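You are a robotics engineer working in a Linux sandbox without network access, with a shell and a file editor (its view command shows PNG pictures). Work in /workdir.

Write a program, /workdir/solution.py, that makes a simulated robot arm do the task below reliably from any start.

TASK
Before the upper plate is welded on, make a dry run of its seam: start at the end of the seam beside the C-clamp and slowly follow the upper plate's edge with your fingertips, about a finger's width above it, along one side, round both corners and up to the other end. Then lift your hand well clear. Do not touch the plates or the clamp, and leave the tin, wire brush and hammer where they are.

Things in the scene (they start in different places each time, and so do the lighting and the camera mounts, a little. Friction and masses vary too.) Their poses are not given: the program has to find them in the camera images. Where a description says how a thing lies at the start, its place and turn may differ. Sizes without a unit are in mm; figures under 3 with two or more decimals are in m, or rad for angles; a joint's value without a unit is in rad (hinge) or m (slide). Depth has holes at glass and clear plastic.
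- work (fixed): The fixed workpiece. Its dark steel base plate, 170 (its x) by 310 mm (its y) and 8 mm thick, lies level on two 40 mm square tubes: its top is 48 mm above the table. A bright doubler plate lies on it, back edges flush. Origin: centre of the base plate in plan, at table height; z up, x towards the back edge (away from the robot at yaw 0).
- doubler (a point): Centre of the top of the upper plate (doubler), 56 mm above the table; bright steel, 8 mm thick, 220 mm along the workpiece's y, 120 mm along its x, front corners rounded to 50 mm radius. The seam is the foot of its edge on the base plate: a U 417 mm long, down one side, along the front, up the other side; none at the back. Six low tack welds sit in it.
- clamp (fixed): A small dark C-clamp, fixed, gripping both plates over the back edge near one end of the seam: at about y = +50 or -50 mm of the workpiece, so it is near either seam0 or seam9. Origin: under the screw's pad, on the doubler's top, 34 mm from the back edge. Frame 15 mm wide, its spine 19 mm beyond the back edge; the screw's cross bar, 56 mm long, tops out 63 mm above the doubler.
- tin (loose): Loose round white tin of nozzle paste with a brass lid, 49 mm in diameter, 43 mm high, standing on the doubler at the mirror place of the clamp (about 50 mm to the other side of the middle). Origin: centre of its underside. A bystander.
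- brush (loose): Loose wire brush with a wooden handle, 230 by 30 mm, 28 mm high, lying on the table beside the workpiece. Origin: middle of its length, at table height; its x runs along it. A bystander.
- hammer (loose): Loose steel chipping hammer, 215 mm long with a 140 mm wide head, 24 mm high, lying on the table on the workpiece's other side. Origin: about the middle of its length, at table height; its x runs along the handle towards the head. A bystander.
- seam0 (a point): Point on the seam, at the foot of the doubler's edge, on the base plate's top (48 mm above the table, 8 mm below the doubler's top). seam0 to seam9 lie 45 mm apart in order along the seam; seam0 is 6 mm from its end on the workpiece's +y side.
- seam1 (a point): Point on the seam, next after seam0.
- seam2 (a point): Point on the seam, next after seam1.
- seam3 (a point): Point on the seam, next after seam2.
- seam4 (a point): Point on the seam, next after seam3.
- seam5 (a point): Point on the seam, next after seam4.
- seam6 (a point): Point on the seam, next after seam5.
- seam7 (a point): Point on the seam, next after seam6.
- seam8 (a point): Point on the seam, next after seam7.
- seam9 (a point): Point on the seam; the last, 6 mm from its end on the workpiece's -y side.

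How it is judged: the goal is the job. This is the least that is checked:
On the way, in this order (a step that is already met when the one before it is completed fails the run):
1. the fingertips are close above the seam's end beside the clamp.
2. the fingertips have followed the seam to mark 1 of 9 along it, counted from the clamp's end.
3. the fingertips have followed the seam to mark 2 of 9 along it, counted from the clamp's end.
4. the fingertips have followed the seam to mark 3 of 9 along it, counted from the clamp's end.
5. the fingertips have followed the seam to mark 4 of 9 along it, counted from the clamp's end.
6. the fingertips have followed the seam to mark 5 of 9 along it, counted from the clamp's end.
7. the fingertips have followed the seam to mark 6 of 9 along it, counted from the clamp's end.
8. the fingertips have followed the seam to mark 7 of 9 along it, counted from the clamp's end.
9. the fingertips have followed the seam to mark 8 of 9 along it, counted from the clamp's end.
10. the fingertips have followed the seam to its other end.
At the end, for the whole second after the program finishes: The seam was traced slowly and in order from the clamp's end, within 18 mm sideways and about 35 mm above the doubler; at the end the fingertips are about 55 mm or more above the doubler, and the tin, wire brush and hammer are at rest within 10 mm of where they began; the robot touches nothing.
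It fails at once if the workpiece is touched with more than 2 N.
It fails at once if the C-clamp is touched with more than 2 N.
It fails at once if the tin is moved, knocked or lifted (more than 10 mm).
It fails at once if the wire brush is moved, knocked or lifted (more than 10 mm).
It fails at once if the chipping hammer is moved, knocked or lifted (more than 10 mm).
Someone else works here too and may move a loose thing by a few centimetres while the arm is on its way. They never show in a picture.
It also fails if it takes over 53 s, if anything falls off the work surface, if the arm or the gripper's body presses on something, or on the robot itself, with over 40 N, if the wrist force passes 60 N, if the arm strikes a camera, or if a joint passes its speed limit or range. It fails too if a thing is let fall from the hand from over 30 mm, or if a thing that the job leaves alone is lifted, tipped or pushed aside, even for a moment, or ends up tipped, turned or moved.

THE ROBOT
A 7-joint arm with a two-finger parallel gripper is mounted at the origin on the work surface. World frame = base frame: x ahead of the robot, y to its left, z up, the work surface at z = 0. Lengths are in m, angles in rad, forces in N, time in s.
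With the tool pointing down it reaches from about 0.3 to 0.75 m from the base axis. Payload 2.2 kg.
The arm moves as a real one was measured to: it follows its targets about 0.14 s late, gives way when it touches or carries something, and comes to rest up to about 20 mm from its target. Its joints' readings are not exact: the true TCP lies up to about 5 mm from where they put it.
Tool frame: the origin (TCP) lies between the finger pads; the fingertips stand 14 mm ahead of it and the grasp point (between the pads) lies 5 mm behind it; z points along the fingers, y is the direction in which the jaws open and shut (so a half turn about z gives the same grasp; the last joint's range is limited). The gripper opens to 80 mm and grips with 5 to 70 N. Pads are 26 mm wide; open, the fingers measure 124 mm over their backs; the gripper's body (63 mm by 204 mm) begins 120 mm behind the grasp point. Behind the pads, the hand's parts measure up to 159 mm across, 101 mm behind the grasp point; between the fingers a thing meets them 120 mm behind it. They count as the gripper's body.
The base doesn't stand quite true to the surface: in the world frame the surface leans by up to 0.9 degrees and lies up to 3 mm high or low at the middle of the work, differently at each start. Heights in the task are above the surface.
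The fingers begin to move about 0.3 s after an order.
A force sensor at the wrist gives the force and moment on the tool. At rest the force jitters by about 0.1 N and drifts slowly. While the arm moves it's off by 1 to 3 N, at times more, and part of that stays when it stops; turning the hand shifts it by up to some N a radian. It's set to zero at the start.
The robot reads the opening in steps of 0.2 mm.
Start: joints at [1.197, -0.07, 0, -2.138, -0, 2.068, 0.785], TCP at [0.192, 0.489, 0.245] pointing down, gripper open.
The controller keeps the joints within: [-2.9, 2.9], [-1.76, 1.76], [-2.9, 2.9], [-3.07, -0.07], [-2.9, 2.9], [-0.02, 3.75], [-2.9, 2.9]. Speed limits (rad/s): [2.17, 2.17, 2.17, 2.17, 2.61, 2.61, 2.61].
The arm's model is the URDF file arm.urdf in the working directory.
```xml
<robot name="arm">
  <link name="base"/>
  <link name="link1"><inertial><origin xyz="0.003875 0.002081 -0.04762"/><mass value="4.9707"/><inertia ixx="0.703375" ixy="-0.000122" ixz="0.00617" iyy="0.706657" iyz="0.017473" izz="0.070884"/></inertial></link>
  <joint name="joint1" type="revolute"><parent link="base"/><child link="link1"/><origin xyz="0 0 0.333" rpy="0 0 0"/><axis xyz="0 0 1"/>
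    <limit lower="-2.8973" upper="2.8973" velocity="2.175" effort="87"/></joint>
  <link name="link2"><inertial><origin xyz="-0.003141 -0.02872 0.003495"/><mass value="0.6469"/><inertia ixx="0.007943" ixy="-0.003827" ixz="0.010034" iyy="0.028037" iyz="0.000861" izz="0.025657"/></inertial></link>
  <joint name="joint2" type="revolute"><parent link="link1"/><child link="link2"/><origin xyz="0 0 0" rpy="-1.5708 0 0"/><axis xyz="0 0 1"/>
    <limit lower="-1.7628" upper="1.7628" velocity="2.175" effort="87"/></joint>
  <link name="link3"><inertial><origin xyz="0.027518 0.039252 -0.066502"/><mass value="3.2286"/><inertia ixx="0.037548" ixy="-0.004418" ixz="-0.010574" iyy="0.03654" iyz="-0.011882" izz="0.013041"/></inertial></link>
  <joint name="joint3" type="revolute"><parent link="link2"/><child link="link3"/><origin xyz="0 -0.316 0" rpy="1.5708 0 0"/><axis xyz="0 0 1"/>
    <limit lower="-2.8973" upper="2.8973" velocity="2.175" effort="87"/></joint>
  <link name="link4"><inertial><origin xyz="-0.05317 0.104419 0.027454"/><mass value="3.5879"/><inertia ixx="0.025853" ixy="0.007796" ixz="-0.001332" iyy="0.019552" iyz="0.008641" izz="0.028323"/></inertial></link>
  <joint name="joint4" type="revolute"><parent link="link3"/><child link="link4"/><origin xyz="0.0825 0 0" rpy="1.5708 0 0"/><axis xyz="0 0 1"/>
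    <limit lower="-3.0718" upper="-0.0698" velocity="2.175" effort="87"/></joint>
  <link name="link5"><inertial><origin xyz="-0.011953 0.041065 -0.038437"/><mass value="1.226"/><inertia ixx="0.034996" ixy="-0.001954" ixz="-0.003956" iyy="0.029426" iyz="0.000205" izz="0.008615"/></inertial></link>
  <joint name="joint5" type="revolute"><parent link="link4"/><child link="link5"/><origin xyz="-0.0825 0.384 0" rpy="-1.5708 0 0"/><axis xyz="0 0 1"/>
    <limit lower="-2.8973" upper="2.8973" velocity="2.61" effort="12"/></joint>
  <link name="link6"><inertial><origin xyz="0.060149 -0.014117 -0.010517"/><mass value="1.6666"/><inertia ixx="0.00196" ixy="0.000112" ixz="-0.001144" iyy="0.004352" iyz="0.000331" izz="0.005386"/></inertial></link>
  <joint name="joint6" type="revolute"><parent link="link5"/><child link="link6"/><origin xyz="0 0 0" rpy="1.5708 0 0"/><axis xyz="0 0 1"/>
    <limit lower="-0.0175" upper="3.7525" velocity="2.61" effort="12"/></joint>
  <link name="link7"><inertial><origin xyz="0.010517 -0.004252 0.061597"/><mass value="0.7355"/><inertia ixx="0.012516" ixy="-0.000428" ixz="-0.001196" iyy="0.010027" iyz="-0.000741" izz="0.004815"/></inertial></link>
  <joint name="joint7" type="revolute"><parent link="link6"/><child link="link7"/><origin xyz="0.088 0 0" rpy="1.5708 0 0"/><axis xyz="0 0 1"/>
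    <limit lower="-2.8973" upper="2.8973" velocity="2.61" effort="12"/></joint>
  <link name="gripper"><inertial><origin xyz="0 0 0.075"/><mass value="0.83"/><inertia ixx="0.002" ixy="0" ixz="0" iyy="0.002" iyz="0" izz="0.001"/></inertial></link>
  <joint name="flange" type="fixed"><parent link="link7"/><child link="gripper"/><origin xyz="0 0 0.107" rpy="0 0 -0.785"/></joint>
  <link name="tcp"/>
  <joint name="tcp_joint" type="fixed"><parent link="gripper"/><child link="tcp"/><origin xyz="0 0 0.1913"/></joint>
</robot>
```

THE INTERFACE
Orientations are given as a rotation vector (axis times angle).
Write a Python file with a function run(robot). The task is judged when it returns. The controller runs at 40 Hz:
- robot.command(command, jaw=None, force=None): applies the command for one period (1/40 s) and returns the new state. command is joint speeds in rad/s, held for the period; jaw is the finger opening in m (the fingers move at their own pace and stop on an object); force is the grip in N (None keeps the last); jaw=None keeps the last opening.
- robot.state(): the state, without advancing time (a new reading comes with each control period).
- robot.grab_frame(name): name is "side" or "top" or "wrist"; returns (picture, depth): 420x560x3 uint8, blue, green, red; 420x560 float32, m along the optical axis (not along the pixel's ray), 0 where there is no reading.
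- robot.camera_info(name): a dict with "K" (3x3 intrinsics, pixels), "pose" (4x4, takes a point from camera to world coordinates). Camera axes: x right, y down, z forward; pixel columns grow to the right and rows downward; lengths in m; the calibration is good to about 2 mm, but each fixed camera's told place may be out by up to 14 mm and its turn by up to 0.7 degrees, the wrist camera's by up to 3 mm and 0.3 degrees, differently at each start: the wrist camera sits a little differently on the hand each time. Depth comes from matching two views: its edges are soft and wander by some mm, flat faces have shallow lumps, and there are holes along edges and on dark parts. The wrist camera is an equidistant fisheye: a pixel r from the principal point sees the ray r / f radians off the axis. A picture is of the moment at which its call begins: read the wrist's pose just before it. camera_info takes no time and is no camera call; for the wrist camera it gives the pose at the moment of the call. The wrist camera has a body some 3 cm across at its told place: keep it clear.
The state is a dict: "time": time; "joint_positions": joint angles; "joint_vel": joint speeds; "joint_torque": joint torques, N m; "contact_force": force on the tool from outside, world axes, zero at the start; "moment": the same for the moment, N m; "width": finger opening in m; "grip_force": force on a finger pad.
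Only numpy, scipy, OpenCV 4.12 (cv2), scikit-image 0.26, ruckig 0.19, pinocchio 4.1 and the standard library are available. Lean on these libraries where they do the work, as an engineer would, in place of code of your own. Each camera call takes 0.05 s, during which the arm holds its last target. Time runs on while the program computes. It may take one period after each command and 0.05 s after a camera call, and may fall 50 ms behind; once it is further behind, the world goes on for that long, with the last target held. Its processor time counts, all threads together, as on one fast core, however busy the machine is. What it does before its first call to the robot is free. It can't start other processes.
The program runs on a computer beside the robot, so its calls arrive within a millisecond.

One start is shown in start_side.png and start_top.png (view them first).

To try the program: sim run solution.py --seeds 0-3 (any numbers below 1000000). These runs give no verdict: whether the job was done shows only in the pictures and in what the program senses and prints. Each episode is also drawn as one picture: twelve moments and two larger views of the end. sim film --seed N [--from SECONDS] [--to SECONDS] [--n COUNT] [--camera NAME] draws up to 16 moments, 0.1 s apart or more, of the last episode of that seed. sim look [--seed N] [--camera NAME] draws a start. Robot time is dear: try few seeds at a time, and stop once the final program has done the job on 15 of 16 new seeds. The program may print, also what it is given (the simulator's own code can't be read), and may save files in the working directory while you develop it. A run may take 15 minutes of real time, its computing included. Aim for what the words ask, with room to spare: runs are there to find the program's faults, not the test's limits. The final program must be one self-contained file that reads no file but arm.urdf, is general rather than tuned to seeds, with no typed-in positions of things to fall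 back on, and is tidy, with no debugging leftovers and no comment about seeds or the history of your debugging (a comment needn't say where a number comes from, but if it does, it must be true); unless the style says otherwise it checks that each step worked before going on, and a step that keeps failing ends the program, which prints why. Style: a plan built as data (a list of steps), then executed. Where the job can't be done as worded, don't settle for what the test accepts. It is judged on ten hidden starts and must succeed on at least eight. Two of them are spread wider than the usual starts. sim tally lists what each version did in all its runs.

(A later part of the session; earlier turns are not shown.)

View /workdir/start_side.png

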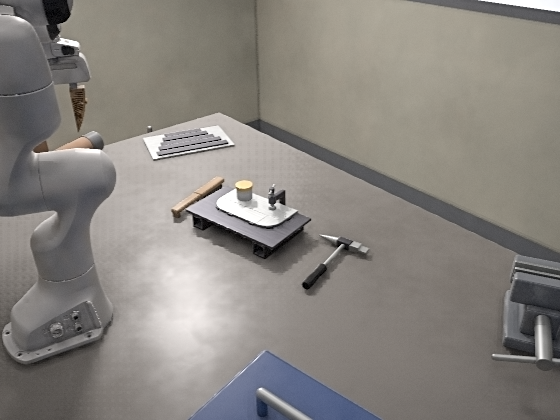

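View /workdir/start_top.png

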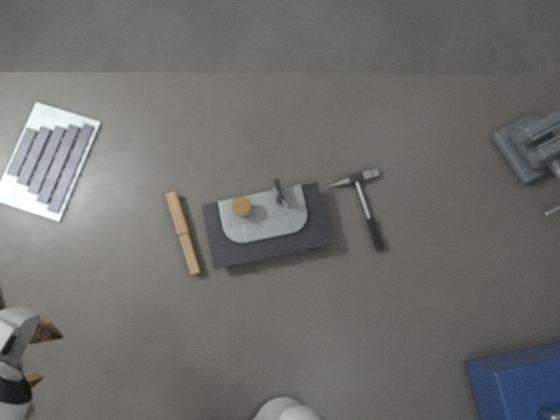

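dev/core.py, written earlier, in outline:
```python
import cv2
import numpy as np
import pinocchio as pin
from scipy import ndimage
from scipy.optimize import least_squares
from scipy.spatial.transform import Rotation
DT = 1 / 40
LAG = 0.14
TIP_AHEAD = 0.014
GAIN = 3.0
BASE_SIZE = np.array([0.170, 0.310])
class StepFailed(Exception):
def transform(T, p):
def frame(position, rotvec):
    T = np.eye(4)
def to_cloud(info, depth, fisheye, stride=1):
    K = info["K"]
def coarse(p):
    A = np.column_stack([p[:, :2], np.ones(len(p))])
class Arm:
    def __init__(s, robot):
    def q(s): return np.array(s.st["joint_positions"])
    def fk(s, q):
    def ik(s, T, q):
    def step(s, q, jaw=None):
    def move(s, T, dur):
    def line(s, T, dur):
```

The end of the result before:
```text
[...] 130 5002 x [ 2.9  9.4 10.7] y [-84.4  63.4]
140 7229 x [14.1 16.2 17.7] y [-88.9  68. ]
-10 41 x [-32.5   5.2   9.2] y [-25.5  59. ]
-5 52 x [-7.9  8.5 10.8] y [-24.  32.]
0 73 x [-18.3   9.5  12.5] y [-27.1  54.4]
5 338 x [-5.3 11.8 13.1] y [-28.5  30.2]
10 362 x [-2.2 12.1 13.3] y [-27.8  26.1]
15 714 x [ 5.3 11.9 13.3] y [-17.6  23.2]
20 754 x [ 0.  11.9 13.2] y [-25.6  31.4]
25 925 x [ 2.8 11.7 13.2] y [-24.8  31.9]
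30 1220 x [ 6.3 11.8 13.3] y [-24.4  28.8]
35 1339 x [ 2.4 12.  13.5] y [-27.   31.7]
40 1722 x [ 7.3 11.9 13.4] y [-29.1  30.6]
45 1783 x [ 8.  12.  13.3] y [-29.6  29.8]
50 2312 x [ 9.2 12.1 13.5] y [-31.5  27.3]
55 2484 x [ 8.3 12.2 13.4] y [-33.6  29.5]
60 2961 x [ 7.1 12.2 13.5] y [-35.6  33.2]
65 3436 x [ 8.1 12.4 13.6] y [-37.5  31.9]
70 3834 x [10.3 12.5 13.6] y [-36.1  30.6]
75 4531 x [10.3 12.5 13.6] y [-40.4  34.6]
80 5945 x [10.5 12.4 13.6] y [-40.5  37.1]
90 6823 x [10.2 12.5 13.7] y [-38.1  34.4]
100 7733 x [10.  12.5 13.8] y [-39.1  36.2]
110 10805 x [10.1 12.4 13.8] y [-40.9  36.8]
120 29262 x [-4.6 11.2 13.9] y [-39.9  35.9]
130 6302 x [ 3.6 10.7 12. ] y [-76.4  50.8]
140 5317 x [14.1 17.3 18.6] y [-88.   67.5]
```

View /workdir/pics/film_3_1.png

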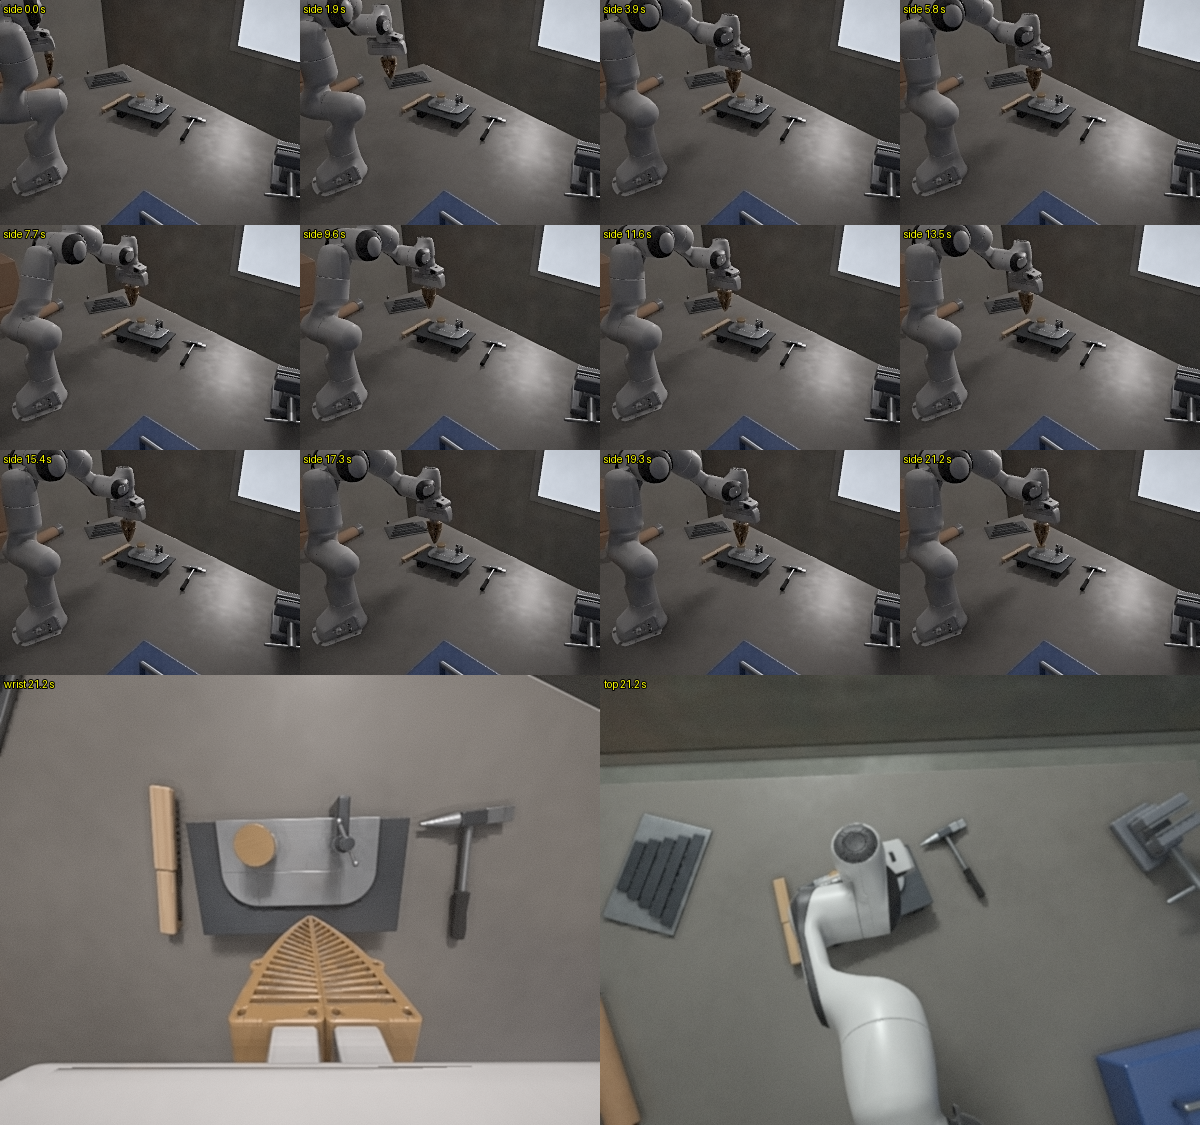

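```bash
cd /workdir; cat > dev/v3.py <<'E'
import pickle,sys
sys.path.insert(0,"dev")
from core import *
W,fr,log=pickle.load(open("dev/p1_584.pkl","rb"))
n,i,im,dep,T=fr[1]
m=cv2.cvtColor(im,cv2.COLOR_BGR2HSV)[...,1]>70
L,_=ndimage.label(m); m=L==L[370,296]
C=np.linalg.inv(T)@i["pose"]
d=to_cloud(dict(K=i["K"],pose=C),m.astype(float),True)-C[:3,3]
p=(C[:3,3]+d*((.013-C[0,3])/d[:,:1]))*1000
for h in range(-4,90,6):
    k=abs(-p[:,2]-h)<1
    if k.any(): print(h,round(np.ptp(p[k,1])/2,1),round((p[k,1].max()+p[k,1].min())/2,1))
E
python dev/v3.py
cat > solution.py <<'E'
"""Dry run of the doubler's seam with the closed fingertips, from the clamp's end.

The top camera finds the workpiece roughly; the wrist camera measures the
doubler's edge and what stands on it. The job is the list PLAN at the bottom.

The work frame has the workpiece's axes. Its origin is over the centre of the
base plate, level with the doubler's top. A "side" is a sign of its y axis.
Hand poses have the tool's axes and their origin at the fingertips.
"""
from collections import deque
from dataclasses import dataclass, field
from typing import Callable

import cv2
import numpy as np
import pinocchio as pin
import ruckig
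from scipy import ndimage
from scipy.interpolate import CubicSpline
from scipy.optimize import least_squares
from scipy.spatial import cKDTree
from scipy.spatial.transform import Rotation
from scipy.special import expit

# Workpiece
BASE_HALF = np.array([0.085, 0.155])
DOUBLER_TOP = 0.056
DOUBLER_THICKNESS = 0.008
BACK_X, FRONT_X, SIDE_Y = 0.085, -0.035, 0.110
CORNER_RADIUS = 0.050
CORNER_CENTRE = np.array([FRONT_X + CORNER_RADIUS, SIDE_Y - CORNER_RADIUS])
CLAMP_X, CLAMP_Y = 0.051, 0.050
TIN_HEIGHT = 0.043

# Distances along the seam, from its middle
CORNER_START = CORNER_CENTRE[1]
CORNER_END = CORNER_START + CORNER_RADIUS * np.pi / 2
SEAM_END = CORNER_END + BACK_X - CORNER_CENTRE[0]

# Hand: the closed fingers form a wedge that widens along the tool's y
TIP_AHEAD = 0.014
PAD_HALF_WIDTH = 0.013
TIP_HALF_THICKNESS = 0.005
WEDGE_SLOPE = 0.43

# Fingertip heights above the doubler, and the room kept round the fingers
TRACE_HEIGHT = 0.017
CLEAR_HEIGHT = 0.120
VIEWPOINT = (-0.065, 0.0, CLEAR_HEIGHT)
WANTED_GAP, LEAST_GAP = 0.013, 0.004
# Outward (lean, shift) of the hand for passing an obstacle, the mildest first
STANCES = [(0.0, 0.0), (0.15, 0.0), (0.3, 0.0), (0.4, 0.003), (0.4, 0.006), (0.4, 0.009)]

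# Control; motion limits are (speed, acceleration, jerk)
PERIOD = 1 / 40
LAG_PERIODS = 6
FEEDBACK_GAIN = 4.0
JOINT_MOVE = (0.7, 0.9, 3.0)
HOVER_MOVE = (0.09, 0.10, 0.3)
VERTICAL_MOVE = (0.04, 0.04, 0.2)
TRACE_MOVE = (0.018, 0.05, 0.5)
PATH_TOLERANCE = 0.012
ARRIVAL_TOLERANCE = 0.005
CONTACT_FORCE = 8.0


class StepFailed(Exception):
    """A step did not achieve what it is for."""


# ---------------------------------------------------------------- geometry

def make_pose(position, rotvec=(0, 0, 0)):
    pose = np.eye(4)
    pose[:3, :3] = Rotation.from_rotvec(rotvec).as_matrix()
    pose[:3, 3] = position
    return pose


def from_frame(pose, points):
    return points @ pose[:3, :3].T + pose[:3, 3]


def into_frame(pose, points):
    return (points - pose[:3, 3]) @ pose[:3, :3]


def distance_outside_seam(points):
    """Signed plan distance of work-frame points from the seam."""
    beyond = np.column_stack([CORNER_CENTRE[0] - points[:, 0],
                              np.abs(points[:, 1]) - CORNER_CENTRE[1]])
    return np.linalg.norm(np.maximum(beyond, 0), axis=1) - CORNER_RADIUS


def half_seam(side, lean, shift):
    """Hand poses in the work frame, from the seam's middle to its end on one side."""
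    poses = []
    for along in np.linspace(0, SEAM_END, 43):
        turn = np.clip((along - CORNER_START) / CORNER_RADIUS, 0, np.pi / 2)
        blend = np.sin(min(along / CORNER_END, 1) * np.pi / 2) ** 2
        radius = CORNER_RADIUS + blend * shift
        x = CORNER_CENTRE[0] - radius * np.cos(turn) + max(along - CORNER_END, 0)
        y = min(along, CORNER_START) + radius * np.sin(turn)
        poses.append(make_pose((x, side * y, TRACE_HEIGHT), (np.pi - side * blend * lean, 0, 0)))
    return np.array(poses)


def raised(pose):
    """A work-frame hand pose lifted from tracing height to clear height."""
    return make_pose((0, 0, CLEAR_HEIGHT - TRACE_HEIGHT)) @ pose


def finger_gap(pose, points):
    """Distance from the closed fingers at a hand pose to the nearest point."""
    x, y, z = into_frame(pose, points).T
    off_wedge = (np.abs(y) - TIP_HALF_THICKNESS + WEDGE_SLOPE * z) / np.hypot(1, WEDGE_SLOPE)
    outside = np.maximum([np.abs(x) - PAD_HALF_WIDTH, off_wedge, z], 0)
    return np.linalg.norm(outside, axis=0).min()


def clear_half_seam(side, obstacles):
    """The half seam in the mildest stance that leaves room to the obstacles."""
    options = []
    for lean, shift in STANCES:
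        poses = half_seam(side, lean, shift)
        gap = min(finger_gap(pose, obstacles) for pose in poses)
        options.append((gap, lean, shift, poses))
        if gap >= WANTED_GAP:
            break
    gap, lean, shift, poses = max(options, key=lambda option: option[0])
    if gap < LEAST_GAP:
        raise StepFailed("something stands too close to the seam for the fingers to pass")
    print(f"  gap {gap * 1e3:.0f} mm with lean {lean:.2f} rad, shift {shift * 1e3:.0f} mm")
    return poses


# -------------------------------------------------------------- perception

def grab_points(robot, camera):
    """The world point seen by each pixel; NaN where there is no depth."""
    info = robot.camera_info(camera)
    depth = robot.grab_frame(camera)[1]
    K = info["K"]
    rows, columns = np.indices(depth.shape)
    x, y = (columns - K[0, 2]) / K[0, 0], (rows - K[1, 2]) / K[1, 1]
    if camera == "wrist":
        angle = np.maximum(np.hypot(x, y), 1e-9)
        stretch = np.tan(angle) / angle
        x, y = x * stretch, y * stretch
    z = np.where(depth > 0, depth, np.nan)
    return from_frame(info["pose"], np.dstack([x * z, y * z, z]))


def fit_table(points):
    """A frame in the table's surface, under the robot's base."""
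    design = np.column_stack([points[:, :2], np.ones(len(points))])
    plane = np.zeros(3)
    for band in (0.030, 0.015, 0.008, 0.006):
        near = np.abs(points[:, 2] - design @ plane) < band
        if near.sum() < 500:
            raise StepFailed("the table is not in view")
        plane = np.linalg.lstsq(design[near], points[near, 2], rcond=None)[0]
    return make_pose((0, 0, plane[2]), (plane[1], -plane[0], 0))


def find_work(points):
    """Rough work frame: the best match of the base plate's outline in a height map."""
    cell, reach, rim = 0.005, 1.0, 0.025
    points = points[(np.hypot(points[:, 0], points[:, 1]) < reach) & (np.abs(points[:, 2]) < 0.2)]
    table = fit_table(points[::7])
    points = into_frame(table, points)

    half = int((np.linalg.norm(BASE_HALF) + rim) / cell)
    corner = points[:, :2].min(axis=0)
    cells = np.rint((points[:, :2] - corner) / cell).astype(int)
    votes = np.zeros(cells.max(axis=0) + 1, np.float32)
    height = points[:, 2]
    votes[tuple(cells.T)] = np.select([height < 0.036, height < 0.068], [-1, 1], 0)
    dx, dy = np.mgrid[-half:half + 1, -half:half + 1] * cell
    matches = []
    for yaw in np.radians(np.arange(-90, 90, 3)):
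        outside = np.maximum(np.abs(dx * np.cos(yaw) + dy * np.sin(yaw)) - BASE_HALF[0],
                             np.abs(dy * np.cos(yaw) - dx * np.sin(yaw)) - BASE_HALF[1])
        plate, around = outside <= 0, (outside > 0) & (outside < rim)
        scores = cv2.filter2D(votes, -1, (plate / plate.sum() - around / around.sum()) / 2,
                              borderType=cv2.BORDER_CONSTANT)
        matches.append((scores.max(), yaw, np.unravel_index(scores.argmax(), scores.shape)))
    score, yaw, best_cell = max(matches)
    if score < 0.4:
        raise StepFailed(f"nothing looks like the base plate (best match {score:.2f})")
    work = make_pose((*(corner + cell * np.array(best_cell)), DOUBLER_TOP), (0, 0, yaw))

    # The outline is the same after a half turn; the clamp and tin mark the back.
    local = into_frame(work, points)
    tall = local[(np.abs(local[:, :2]) < BASE_HALF).all(axis=1) & (local[:, 2] > 0.02)]
    if len(tall) < 30:
        raise StepFailed("neither clamp nor tin shows on the plate")
    if tall[:, 0].mean() < 0:
        work = work @ make_pose((0, 0, 0), (0, 0, np.pi))
    return table @ work


def fit_doubler(points, work):
    """Refine a work frame by fitting both plates' tops and the step between them."""
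    def height_error(local, softness):
        return local[:, 2] + DOUBLER_THICKNESS * expit(distance_outside_seam(local) / softness)

    def residuals(change, local, softness):
        return height_error(into_frame(make_pose(change[:3], change[3:]), local), softness)

    local = into_frame(work, points)
    points = points[(np.abs(local[:, :2]) < BASE_HALF - 0.012).all(axis=1)
                    & (np.abs(local[:, 2] + DOUBLER_THICKNESS / 2) < 0.012)]
    if len(points) < 5000:
        raise StepFailed("too little depth on the plates")
    for softness in (0.003, 0.001):
        change = least_squares(residuals, np.zeros(6), loss="soft_l1", f_scale=0.001, x_scale="jac",
                               max_nfev=20, args=(into_frame(work, points[::3]), softness)).x
        work = work @ make_pose(change[:3], change[3:])

    local = into_frame(work, points)
    fits = np.abs(height_error(local, softness)) < DOUBLER_THICKNESS / 3
    for offset in (-0.006, 0.006):
        strip = np.abs(distance_outside_seam(local) - offset) < 0.003
        if strip.sum() < 200 or fits[strip].mean() < 0.85:
            raise StepFailed("the step in the depth picture does not match the doubler's edge")
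    return work


def find_obstacles(points, work):
    """Work-frame points of what stands on the plates, each also dropped to tracing height."""
    local = into_frame(work, points)
    tops = local[(np.abs(local[:, :2]) < BASE_HALF + 0.025).all(axis=1)
                 & (local[:, 2] > 0.030) & (local[:, 2] < 0.075)]
    tops = tops[cKDTree(tops).query_ball_point(tops, 0.0025, return_length=True) >= 10]
    if len(tops) < 200:
        raise StepFailed("the clamp and tin do not show in the depth picture")
    tops = np.unique(tops.round(3), axis=0)
    return np.vstack([tops, tops * (1, 1, 0) + (0, 0, TRACE_HEIGHT)])


def find_clamp_side(obstacles):
    """The side on which the clamp's screw rises above the height of the tin."""
    high = obstacles[obstacles[:, 2] > TIN_HEIGHT + 0.008, :2]
    count = {side: np.sum(np.linalg.norm(high - (CLAMP_X, side * CLAMP_Y), axis=1) < 0.035)
             for side in (1, -1)}
    side = max(count, key=count.get)
    if count[side] < 20 + 4 * count[-side]:
        raise StepFailed("cannot tell the clamp from the tin")
    return side


# ------------------------------------------------------------------ motion

class Arm:
    """Follows joint references, correcting sag and friction from the joint readings."""

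    def __init__(self, robot):
        self.model = pin.buildModelFromUrdf("arm.urdf")
        tcp = self.model.frames[self.model.getFrameId("tcp")]
        placement = tcp.placement * pin.SE3(make_pose((0, 0, TIP_AHEAD)))
        self.tip = self.model.addFrame(
            pin.Frame("tip", tcp.parentJoint, placement, pin.FrameType.OP_FRAME))
        self.data = self.model.createData()
        self.robot = robot
        self.references = deque([self.read("joint_positions")] * LAG_PERIODS, LAG_PERIODS)

    def read(self, name):
        return np.array(self.robot.state()[name])

    def forward(self, joints):
        pin.framesForwardKinematics(self.model, self.data, joints)
        return self.data.oMf[self.tip].homogeneous

    def inverse(self, pose, joints):
        for _ in range(100):
            error = pin.log6(np.linalg.inv(self.forward(joints)) @ pose).vector
            if np.linalg.norm(error) < 1e-6:
                break
            jacobian = pin.computeFrameJacobian(self.model, self.data, joints, self.tip)
            jacobian[:, 2] = 0  # Holding joint 3 keeps the elbow up.
            change = jacobian.T @ np.linalg.solve(jacobian @ jacobian.T + 1e-5 * np.eye(6), error)
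            joints = joints + change / max(1, np.abs(change).max() / 0.2)
        margin = np.minimum(joints - self.model.lowerPositionLimit,
                            self.model.upperPositionLimit - joints)
        if np.linalg.norm(error) > 1e-4 or margin.min() < 0.05:
            raise StepFailed(f"{pose[:3, 3].round(3)} is out of reach")
        return joints

    def hand_pose(self):
        return self.forward(self.read("joint_positions"))

    def tip_error(self):
        """How far the fingertips are from where they should be by now."""
        return np.linalg.norm((self.hand_pose() - self.forward(self.references[0]))[:3, 3])

    def tick(self, reference, jaw=None):
        feedforward = (reference - self.references[-1]) / PERIOD
        feedback = FEEDBACK_GAIN * (self.references[0] - self.read("joint_positions"))
        self.references.append(reference)
        self.robot.command(feedforward + np.clip(feedback, -0.3, 0.3), jaw=jaw)

    def hold(self, seconds, jaw=None):
        for _ in range(round(seconds / PERIOD)):
            self.tick(self.references[-1], jaw)

    def settle(self):
        for _ in range(12):
            self.hold(0.2)
            if self.tip_error() < ARRIVAL_TOLERANCE:
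                return
        raise StepFailed(f"the fingertips stopped {self.tip_error() * 1e3:.0f} mm from their goal")

    def swing_to(self, pose):
        """Move to a hand pose along a straight line in joint space."""
        start = self.references[-1]
        change = self.inverse(pose, start) - start
        length = max(np.abs(change).max(), 1e-6)
        for done in timed_progress(length, JOINT_MOVE):
            self.tick(start + change * done / length)
        self.settle()

    def follow(self, poses, limits, guarded):
        """Move through close-set hand poses; if guarded, stop on straying or on contact."""
        joints = [self.references[-1]]
        for pose in poses[1:]:
            joints.append(self.inverse(pose, joints[-1]))
        along = np.r_[0, np.linalg.norm(np.diff(poses[:, :3, 3], axis=0), axis=1).cumsum()]
        resting_force = self.read("contact_force")
        for reference in CubicSpline(along, joints)(timed_progress(along[-1], limits)):
            self.tick(reference)
            if not guarded:
                continue
            if self.tip_error() > PATH_TOLERANCE:
                raise StepFailed("the fingertips strayed from their path")
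            if np.linalg.norm(self.read("contact_force") - resting_force) > CONTACT_FORCE:
                raise StepFailed("the hand met something")
        self.settle()

    def glide_to(self, pose, limits, guarded):
        """Move the fingertips to a hand pose along a straight line."""
        start = self.forward(self.references[-1])
        change = np.linalg.inv(start) @ pose
        turn = Rotation.from_matrix(change[:3, :3]).as_rotvec()
        line = [make_pose(part * change[:3, 3], part * turn) for part in np.linspace(0, 1, 15)]
        self.follow(start @ np.array(line), limits, guarded)


def timed_progress(length, limits):
    """Distance covered after each period of a jerk-limited move from rest to rest."""
    move = ruckig.InputParameter(1)
    move.current_position, move.target_position = [0.0], [length]
    move.max_velocity, move.max_acceleration, move.max_jerk = ([limit] for limit in limits)
    trajectory = ruckig.Trajectory(1)
    ruckig.Ruckig(1).calculate(move, trajectory)
    times = np.linspace(0, trajectory.duration, int(trajectory.duration / PERIOD) + 2)
    return np.array([trajectory.at_time(time)[0][0] for time in times[1:]])


# ------------------------------------------------------------------- steps

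@dataclass
class Job:
    """What the steps learn and hand on to each other."""
    robot: object
    arm: Arm
    work: np.ndarray = None         # work frame in the world
    hand_pixels: np.ndarray = None  # where the closed hand shows in wrist pictures
    clamp_side: int = 0
    path: np.ndarray = None         # work-frame hand poses of the half seam in hand


def wrist_scene(job):
    """World points seen by the wrist camera, without the hand."""
    points = grab_points(job.robot, "wrist")[~job.hand_pixels]
    return points[np.isfinite(points[:, 2])]


def locate_work(job):
    job.work = find_work(grab_points(job.robot, "top").reshape(-1, 3))


def go_to_viewpoint(job):
    job.arm.hold(PERIOD, jaw=0.0)
    job.arm.swing_to(job.work @ make_pose(VIEWPOINT, (np.pi, 0, 0)))
    job.arm.hold(0.4)
    if job.arm.read("width") > 0.003:
        raise StepFailed("the fingers did not close")


def measure_seam(job):
    beyond_tips = into_frame(job.arm.hand_pose(), grab_points(job.robot, "wrist"))[..., 2]
    hand = ndimage.binary_opening(beyond_tips < 0.010)
    job.hand_pixels = ndimage.binary_dilation(hand, iterations=12)
    points = wrist_scene(job)
    work = fit_doubler(points, find_work(points))
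    if np.linalg.norm((work - job.work)[:3, 3]) > 0.06:
        raise StepFailed("the top and wrist cameras disagree about the workpiece")
    job.work = work


def plan_clamp_half(job):
    obstacles = find_obstacles(wrist_scene(job), job.work)
    job.clamp_side = find_clamp_side(obstacles)
    job.path = clear_half_seam(job.clamp_side, obstacles)[::-1]


def plan_tin_half(job):
    """Looks afresh, because the tin may have been moved meanwhile."""
    job.path = clear_half_seam(-job.clamp_side, find_obstacles(wrist_scene(job), job.work))


def hover_over_start(job):
    job.arm.glide_to(job.work @ raised(job.path[0]), HOVER_MOVE, guarded=False)


def descend(job, dwell):
    job.arm.glide_to(job.work @ job.path[0], VERTICAL_MOVE, guarded=True)
    job.arm.hold(dwell)


def trace(job, dwell):
    job.arm.follow(job.work @ job.path, TRACE_MOVE, guarded=True)
    job.arm.hold(dwell)


def lift_clear(job):
    """Raise the hand straight up, unless it is at clear height already."""
    pose = job.arm.forward(job.arm.references[-1])
    rise = CLEAR_HEIGHT - into_frame(job.work, pose[:3, 3])[2]
    if rise > ARRIVAL_TOLERANCE:
        job.arm.glide_to(make_pose((0, 0, rise)) @ pose, VERTICAL_MOVE, guarded=False)


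@dataclass(frozen=True)
class Step:
    name: str
    action: Callable
    arguments: dict = field(default_factory=dict)
    tries: int = 1


LIFT_CLEAR = Step("lift the hand clear", lift_clear)
PLAN = [
    Step("locate the workpiece", locate_work, tries=3),
    Step("close the fingers and move over the workpiece", go_to_viewpoint, tries=2),
    Step("measure the seam", measure_seam, tries=3),
    Step("find the clamp and plan the way past it", plan_clamp_half, tries=3),
    Step("hover over the seam's end beside the clamp", hover_over_start),
    Step("descend to a finger's width above the edge", descend, {"dwell": 0.3}),
    Step("trace to the middle of the front", trace, {"dwell": 0.0}),
    Step("plan the way past the tin", plan_tin_half, tries=3),
    Step("trace to the other end", trace, {"dwell": 0.3}),
    LIFT_CLEAR,
]


def execute(step, job):
    """Carry out one step, trying again as often as it allows; tell whether it worked."""
    for attempt in range(1, step.tries + 1):
        try:
            step.action(job, **step.arguments)
        except StepFailed as reason:
            print(f"failed to {step.name} (try {attempt} of {step.tries}): {reason}")
        else:
            print(f"{job.arm.read('time'):5.1f} s  done: {step.name}")
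            return True
    return False


def run(robot):
    job = Job(robot, Arm(robot))
    for step in PLAN:
        if not execute(step, job):
            print("giving up: the dry run is not complete")
            if job.work is not None:
                execute(LIFT_CLEAR, job)
            return
    print("dry run complete")
E
cat > dev/off.py <<'E'
import pickle,glob,sys,time
sys.path.insert(0,".")
from solution import *
np.set_printoptions(precision=1,suppress=True,linewidth=150)
class R:
    def __init__(s,f): s.f=f
    def camera_info(s,n): return s.f[1]
    def grab_frame(s,n): return s.f[2:4]
def show(n,T): print(n,T[:3,3]*1e3,np.degrees(Rotation.from_matrix(T[:3,:3]).as_rotvec()))
for f in sorted(glob.glob("dev/p1_*.pkl")):
    W,fr,log=pickle.load(open(f,"rb"))
    t=time.process_time();show("top",find_work(grab_points(R(fr[0]),"top").reshape(-1,3)));print(time.process_time()-t)
    for k in (1,2,4):
        t=time.process_time()
        P=grab_points(R(fr[k]),"wrist");m=ndimage.binary_dilation(ndimage.binary_opening(into_frame(fr[k][4],P)[...,2]<.01),iterations=12)
        p=P[~m];p=p[np.isfinite(p[:,2])];w=find_work(p);show(" rough",w);w=fit_doubler(p,w);show(" fine",w)
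        o=find_obstacles(p,w);s=find_clamp_side(o);print(s,len(o),(o[:,2]>.051).sum(),o[:,2].max());clear_half_seam(s,o);clear_half_seam(-s,o);print(time.process_time()-t)
    for d in (.01,.02,.03,.04):
        try: clear_half_seam(-s,o+[0,-s*d,0])
        except StepFailed as e: print(d,e)
E
python dev/off.py
```

```text
8 2.9 -2.1
14 10.8 -1.8
20 10.7 -2.4
26 13.1 -2.2
32 17.1 -2.1
38 19.0 -2.4
44 22.3 -2.2
50 25.1 -2.3
56 27.2 -1.9
62 29.0 -1.9
68 30.3 -2.2
74 32.5 -1.9
80 36.1 -2.5
86 39.5 -2.0
top [566.  -60.9  64.9] [  0.8  -0.3 -18. ]
0.5578376679999999
 rough [551.2 -63.3  55.7] [  0.4  -0.4 -18. ]
 fine [550.1 -61.6  55.8] [  0.4  -0.5 -18.3]
-1 5756 302 0.066
  gap 24 mm with lean 0.00 rad, shift 0 mm
  gap 15 mm with lean 0.00 rad, shift 0 mm
1.5735523449999997
 rough [551.3 -64.7  55.7] [  0.4  -0.4 -18. ]
 fine [550.2 -61.6  55.8] [  0.4  -0.5 -18.4]
-1 5828 294 0.066
  gap 23 mm with lean 0.00 rad, shift 0 mm
  gap 15 mm with lean 0.00 rad, shift 0 mm
1.5095503509999997
 rough [552.2 -62.3  55.6] [  0.4  -0.4 -18. ]
 fine [549.1 -61.9  55.7] [  0.4  -0.4 -18. ]
-1 6528 390 0.066
  gap 24 mm with lean 0.00 rad, shift 0 mm
  gap 15 mm with lean 0.00 rad, shift 0 mm
1.9694723080000003
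  gap 16 mm with lean 0.30 rad, shift 0 mm
  gap 14 mm with lean 0.40 rad, shift 6 mm
  gap 7 mm with lean 0.40 rad, shift 9 mm
0.04 something stands too close to the seam for the fingers to pass
top [579.3 121.9  49.7] [ 0.7  0.8 21. ]
0.5471857980000001
 rough [586.5 106.9  58.3] [ 0.   0.4 21. ]
 fine [584.9 104.9  58.2] [ 0.   0.4 20.8]
-1 6492 377 0.066
  gap 18 mm with lean 0.00 rad, shift 0 mm
  gap 18 mm with lean 0.00 rad, shift 0 mm
1.5373513310000009
 rough [586.9 102.8  58.3] [ 0.   0.4 21. ]
 fine [584.9 104.8  58.2] [ 0.   0.4 20.9]
-1 6528 381 0.066
  gap 18 mm with lean 0.00 rad, shift 0 mm
  gap 19 mm with lean 0.00 rad, shift 0 mm
2.2207923790000006
 rough [590.3 102.4  58.2] [ 0.   0.4 21. ]
 fine [584.7 104.1  58.2] [ 0.   0.4 21.2]
-1 7302 452 0.066
  gap 18 mm with lean 0.00 rad, shift 0 mm
  gap 19 mm with lean 0.00 rad, shift 0 mm
1.4371626469999992
  gap 14 mm with lean 0.15 rad, shift 0 mm
  gap 14 mm with lean 0.40 rad, shift 3 mm
  gap 10 mm with lean 0.40 rad, shift 9 mm
0.04 something stands too close to the seam for the fingers to pass
```

```bash
cd /workdir; cat > dev/tail.py <<'E'

import pickle
_run=run
class Rec:
    def __init__(s,r): s.r=r; s.log=[]; s.fr=[]
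    def state(s): return s.r.state()
    def camera_info(s,n): return s.r.camera_info(n)
    def grab_frame(s,n):
        i=s.r.camera_info(n); st=s.r.state(); f=s.r.grab_frame(n); s.fr.append((n,i,*f,st)); return f
    def command(s,*a,**k):
        st=s.r.command(*a,**k); s.log.append(st); return st
def snap(job): job.robot.grab_frame("wrist"); job.robot.grab_frame("side"); job.robot.job=job
PLAN.insert(9,Step("snap",snap)); PLAN.insert(6,Step("snap",snap))
def run(robot):
    r=Rec(robot); _run(r)
    pickle.dump((r.job.work,r.fr,r.log),open("dev/r_%d_%d.pkl"%tuple(r.job.work[:2,3]*1000),"wb"))
E
cat solution.py dev/tail.py > dev/rec.py; sim run dev/rec.py --seeds 3-5
cat > dev/an.py <<'E'
import pickle,glob,sys,time
sys.path.insert(0,".")
from solution import *
np.set_printoptions(precision=1,suppress=True,linewidth=150)
class R:
    def __init__(s,f): s.f=f
    def camera_info(s,n): return s.f[1]
    def grab_frame(s,n): return s.f[2:4]
    def state(s): return s.f[4]
rows=[]
for f in sorted(glob.glob("dev/r_*.pkl")):
    W,fr,log=pickle.load(open(f,"rb")); a=Arm(R(fr[-3]))
    P=grab_points(R(fr[-3]),"wrist");m=ndimage.binary_dilation(ndimage.binary_opening(into_frame(a.hand_pose(),P)[...,2]<-.06)|(cv2.cvtColor(fr[-3][2],cv2.COLOR_BGR2HSV)[...,1]>70),iterations=6)
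    p=P[~m];p=into_frame(W,p[np.isfinite(p[:,2])]);k=(distance_outside_seam(p)<-.005)&(p[:,0]<.01)
    print(f,"yaw %.0f"%np.degrees(np.arctan2(W[1,0],W[0,0])),"close-range doubler z %.1f"%(np.median(p[k,2])*1e3))
    for g in (fr[0],fr[3],fr[-3],fr[-2]):
        p=into_frame(W if g[0]=="wrist" else find_work(grab_points(R(g),"top").reshape(-1,3)),grab_points(R(g),g[0]).reshape(-1,3)); s=cv2.cvtColor(g[2],cv2.COLOR_BGR2HSV)[...,1].ravel()
        k=(abs(p[:,2]-.043)<.005)&(s>60)&(abs(p[:,0]-.045)<.055)&(abs(p[:,1])<.085); print("  tin",p[k].mean(0)*1e3,end="")
    t=np.array([s["time"] for s in log]);x=into_frame(W,np.array([a.forward(s["joint_positions"])[:3,3] for s in log]))
    k=np.nonzero((x[:,2]<.03)&(x[:,0]<.080))[0];k=np.arange(k[0],k[-1]);d=distance_outside_seam(x[k])*1e3
    v=np.linalg.norm(x[k+4]-x[k],axis=1)/(t[k+4]-t[k])*1e3
    print("\n  lateral %.1f..%.1f height %.1f..%.1f minz %.1f speed med %.0f max %.0f"%(d.min(),d.max(),x[k,2].min()*1e3,x[k,2].max()*1e3,x[:,2].min()*1e3,np.median(v),v.max()),"end",x[-1]*1e3)
    def crop(g):
        c=into_frame(g[1]["pose"],W[:3,3]);u,v=(g[1]["K"]@c/c[2])[:2]
        return cv2.resize(cv2.getRectSubPix(g[2],(140,105),(u,v-15)),(560,420),interpolation=cv2.INTER_CUBIC)
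    rows.append(np.hstack([fr[-5][2],crop(fr[-4]),fr[-3][2],crop(fr[-1])]))
cv2.imwrite("dev/a.png",cv2.resize(np.vstack(rows),None,fx=.75,fy=.75,interpolation=cv2.INTER_AREA))
E
python dev/an.py
```

View /workdir/dev/a.png

```text
seed 3: ran (42.39 s, 0.47 s of it while the program computed)
  peaks (forces smoothed over 0.04 s; joint_speed as a share of its limit): {'wrist_N': 0.9, 'joint_speed': 0.32}
  printed:
      0.2 s  done: locate the workpiece
      3.9 s  done: close the fingers and move over the workpiece
      4.2 s  done: measure the seam
      gap 20 mm with lean 0.00 rad, shift 0 mm
      4.3 s  done: find the clamp and plan the way past it
      7.7 s  done: hover over the seam's end beside the clamp
     12.0 s  done: descend to a finger's width above the edge
     12.1 s  done: snap
     24.3 s  done: trace to the middle of the front
      gap 18 mm with lean 0.00 rad, shift 0 mm
     24.4 s  done: plan the way past the tin
     37.0 s  done: trace to the other end
     37.1 s  done: snap
     41.1 s  done: lift the hand clear
    dry run complete
seed 4: ran (42.11 s, 0.38 s of it while the program computed)
  peaks (forces smoothed over 0.04 s; joint_speed as a share of its limit): {'wrist_N': 0.92, 'joint_speed': 0.32}
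  printed:
      0.2 s  done: locate the workpiece
      3.5 s  done: close the fingers and move over the workpiece
      3.9 s  done: measure the seam
      gap 23 mm with lean 0.00 rad, shift 0 mm
      3.9 s  done: find the clamp and plan the way past it
      7.5 s  done: hover over the seam's end beside the clamp
     11.8 s  done: descend to a finger's width above the edge
     11.9 s  done: snap
     24.1 s  done: trace to the middle of the front
      gap 19 mm with lean 0.00 rad, shift 0 mm
     24.2 s  done: plan the way past the tin
     36.7 s  done: trace to the other end
     36.8 s  done: snap
     40.8 s  done: lift the hand clear
    dry run complete
seed 5: ran (42.07 s, 0.44 s of it while the program computed)
  peaks (forces smoothed over 0.04 s; joint_speed as a share of its limit): {'wrist_N': 0.95, 'joint_speed': 0.32}
  printed:
      0.2 s  done: locate the workpiece
      3.5 s  done: close the fingers and move over the workpiece
      3.9 s  done: measure the seam
      gap 21 mm with lean 0.00 rad, shift 0 mm
      3.9 s  done: find the clamp and plan the way past it
      7.4 s  done: hover over the seam's end beside the clamp
     11.7 s  done: descend to a finger's width above the edge
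     11.8 s  done: snap
     24.0 s  done: trace to the middle of the front
      gap 23 mm with lean 0.00 rad, shift 0 mm
     24.1 s  done: plan the way past the tin
     36.7 s  done: trace to the other end
     36.8 s  done: snap
     40.8 s  done: lift the hand clear
    dry run complete
seed 3 drawn, picture: /workdir/pics/film_6_3.png
seed 4 drawn, picture: /workdir/pics/film_6_4.png
seed 5 drawn, picture: /workdir/pics/film_6_5.png
3 run
dev/r_480_19.pkl yaw -9 close-range doubler z 0.3
  tin [ 44.5 -45.5  42.5]  tin [ 52.6 -44.7  42.7]  tin [ 52.3 -44.   43.1]  tin [ 57.7 -40.5  42.5]
  lateral -1.2..3.0 height 11.4..21.7 minz 11.4 speed med 18 max 38 end [  85.8 -108.7  120. ]
dev/r_527_-57.pkl yaw 4 close-range doubler z -0.1
  tin [45.9 51.6 42.7]  tin [51.5 50.4 42.5]  tin [51.7 50.1 42.6]  tin [67.  42.5 42.2]
  lateral -1.2..3.0 height 11.4..21.8 minz 11.4 speed med 18 max 40 end [ 87.4 110.1 120. ]
dev/r_558_4.pkl yaw -18 close-range doubler z -0.1
  tin [50.8 47.7 41.8]  tin [51.7 49.5 42.6]  tin [51.9 49.1 42.6]  tin [66.8 40.6 42.3]
  lateral -1.2..2.9 height 11.3..20.9 minz 11.3 speed med 18 max 40 end [ 85.2 109.5 120. ]
```

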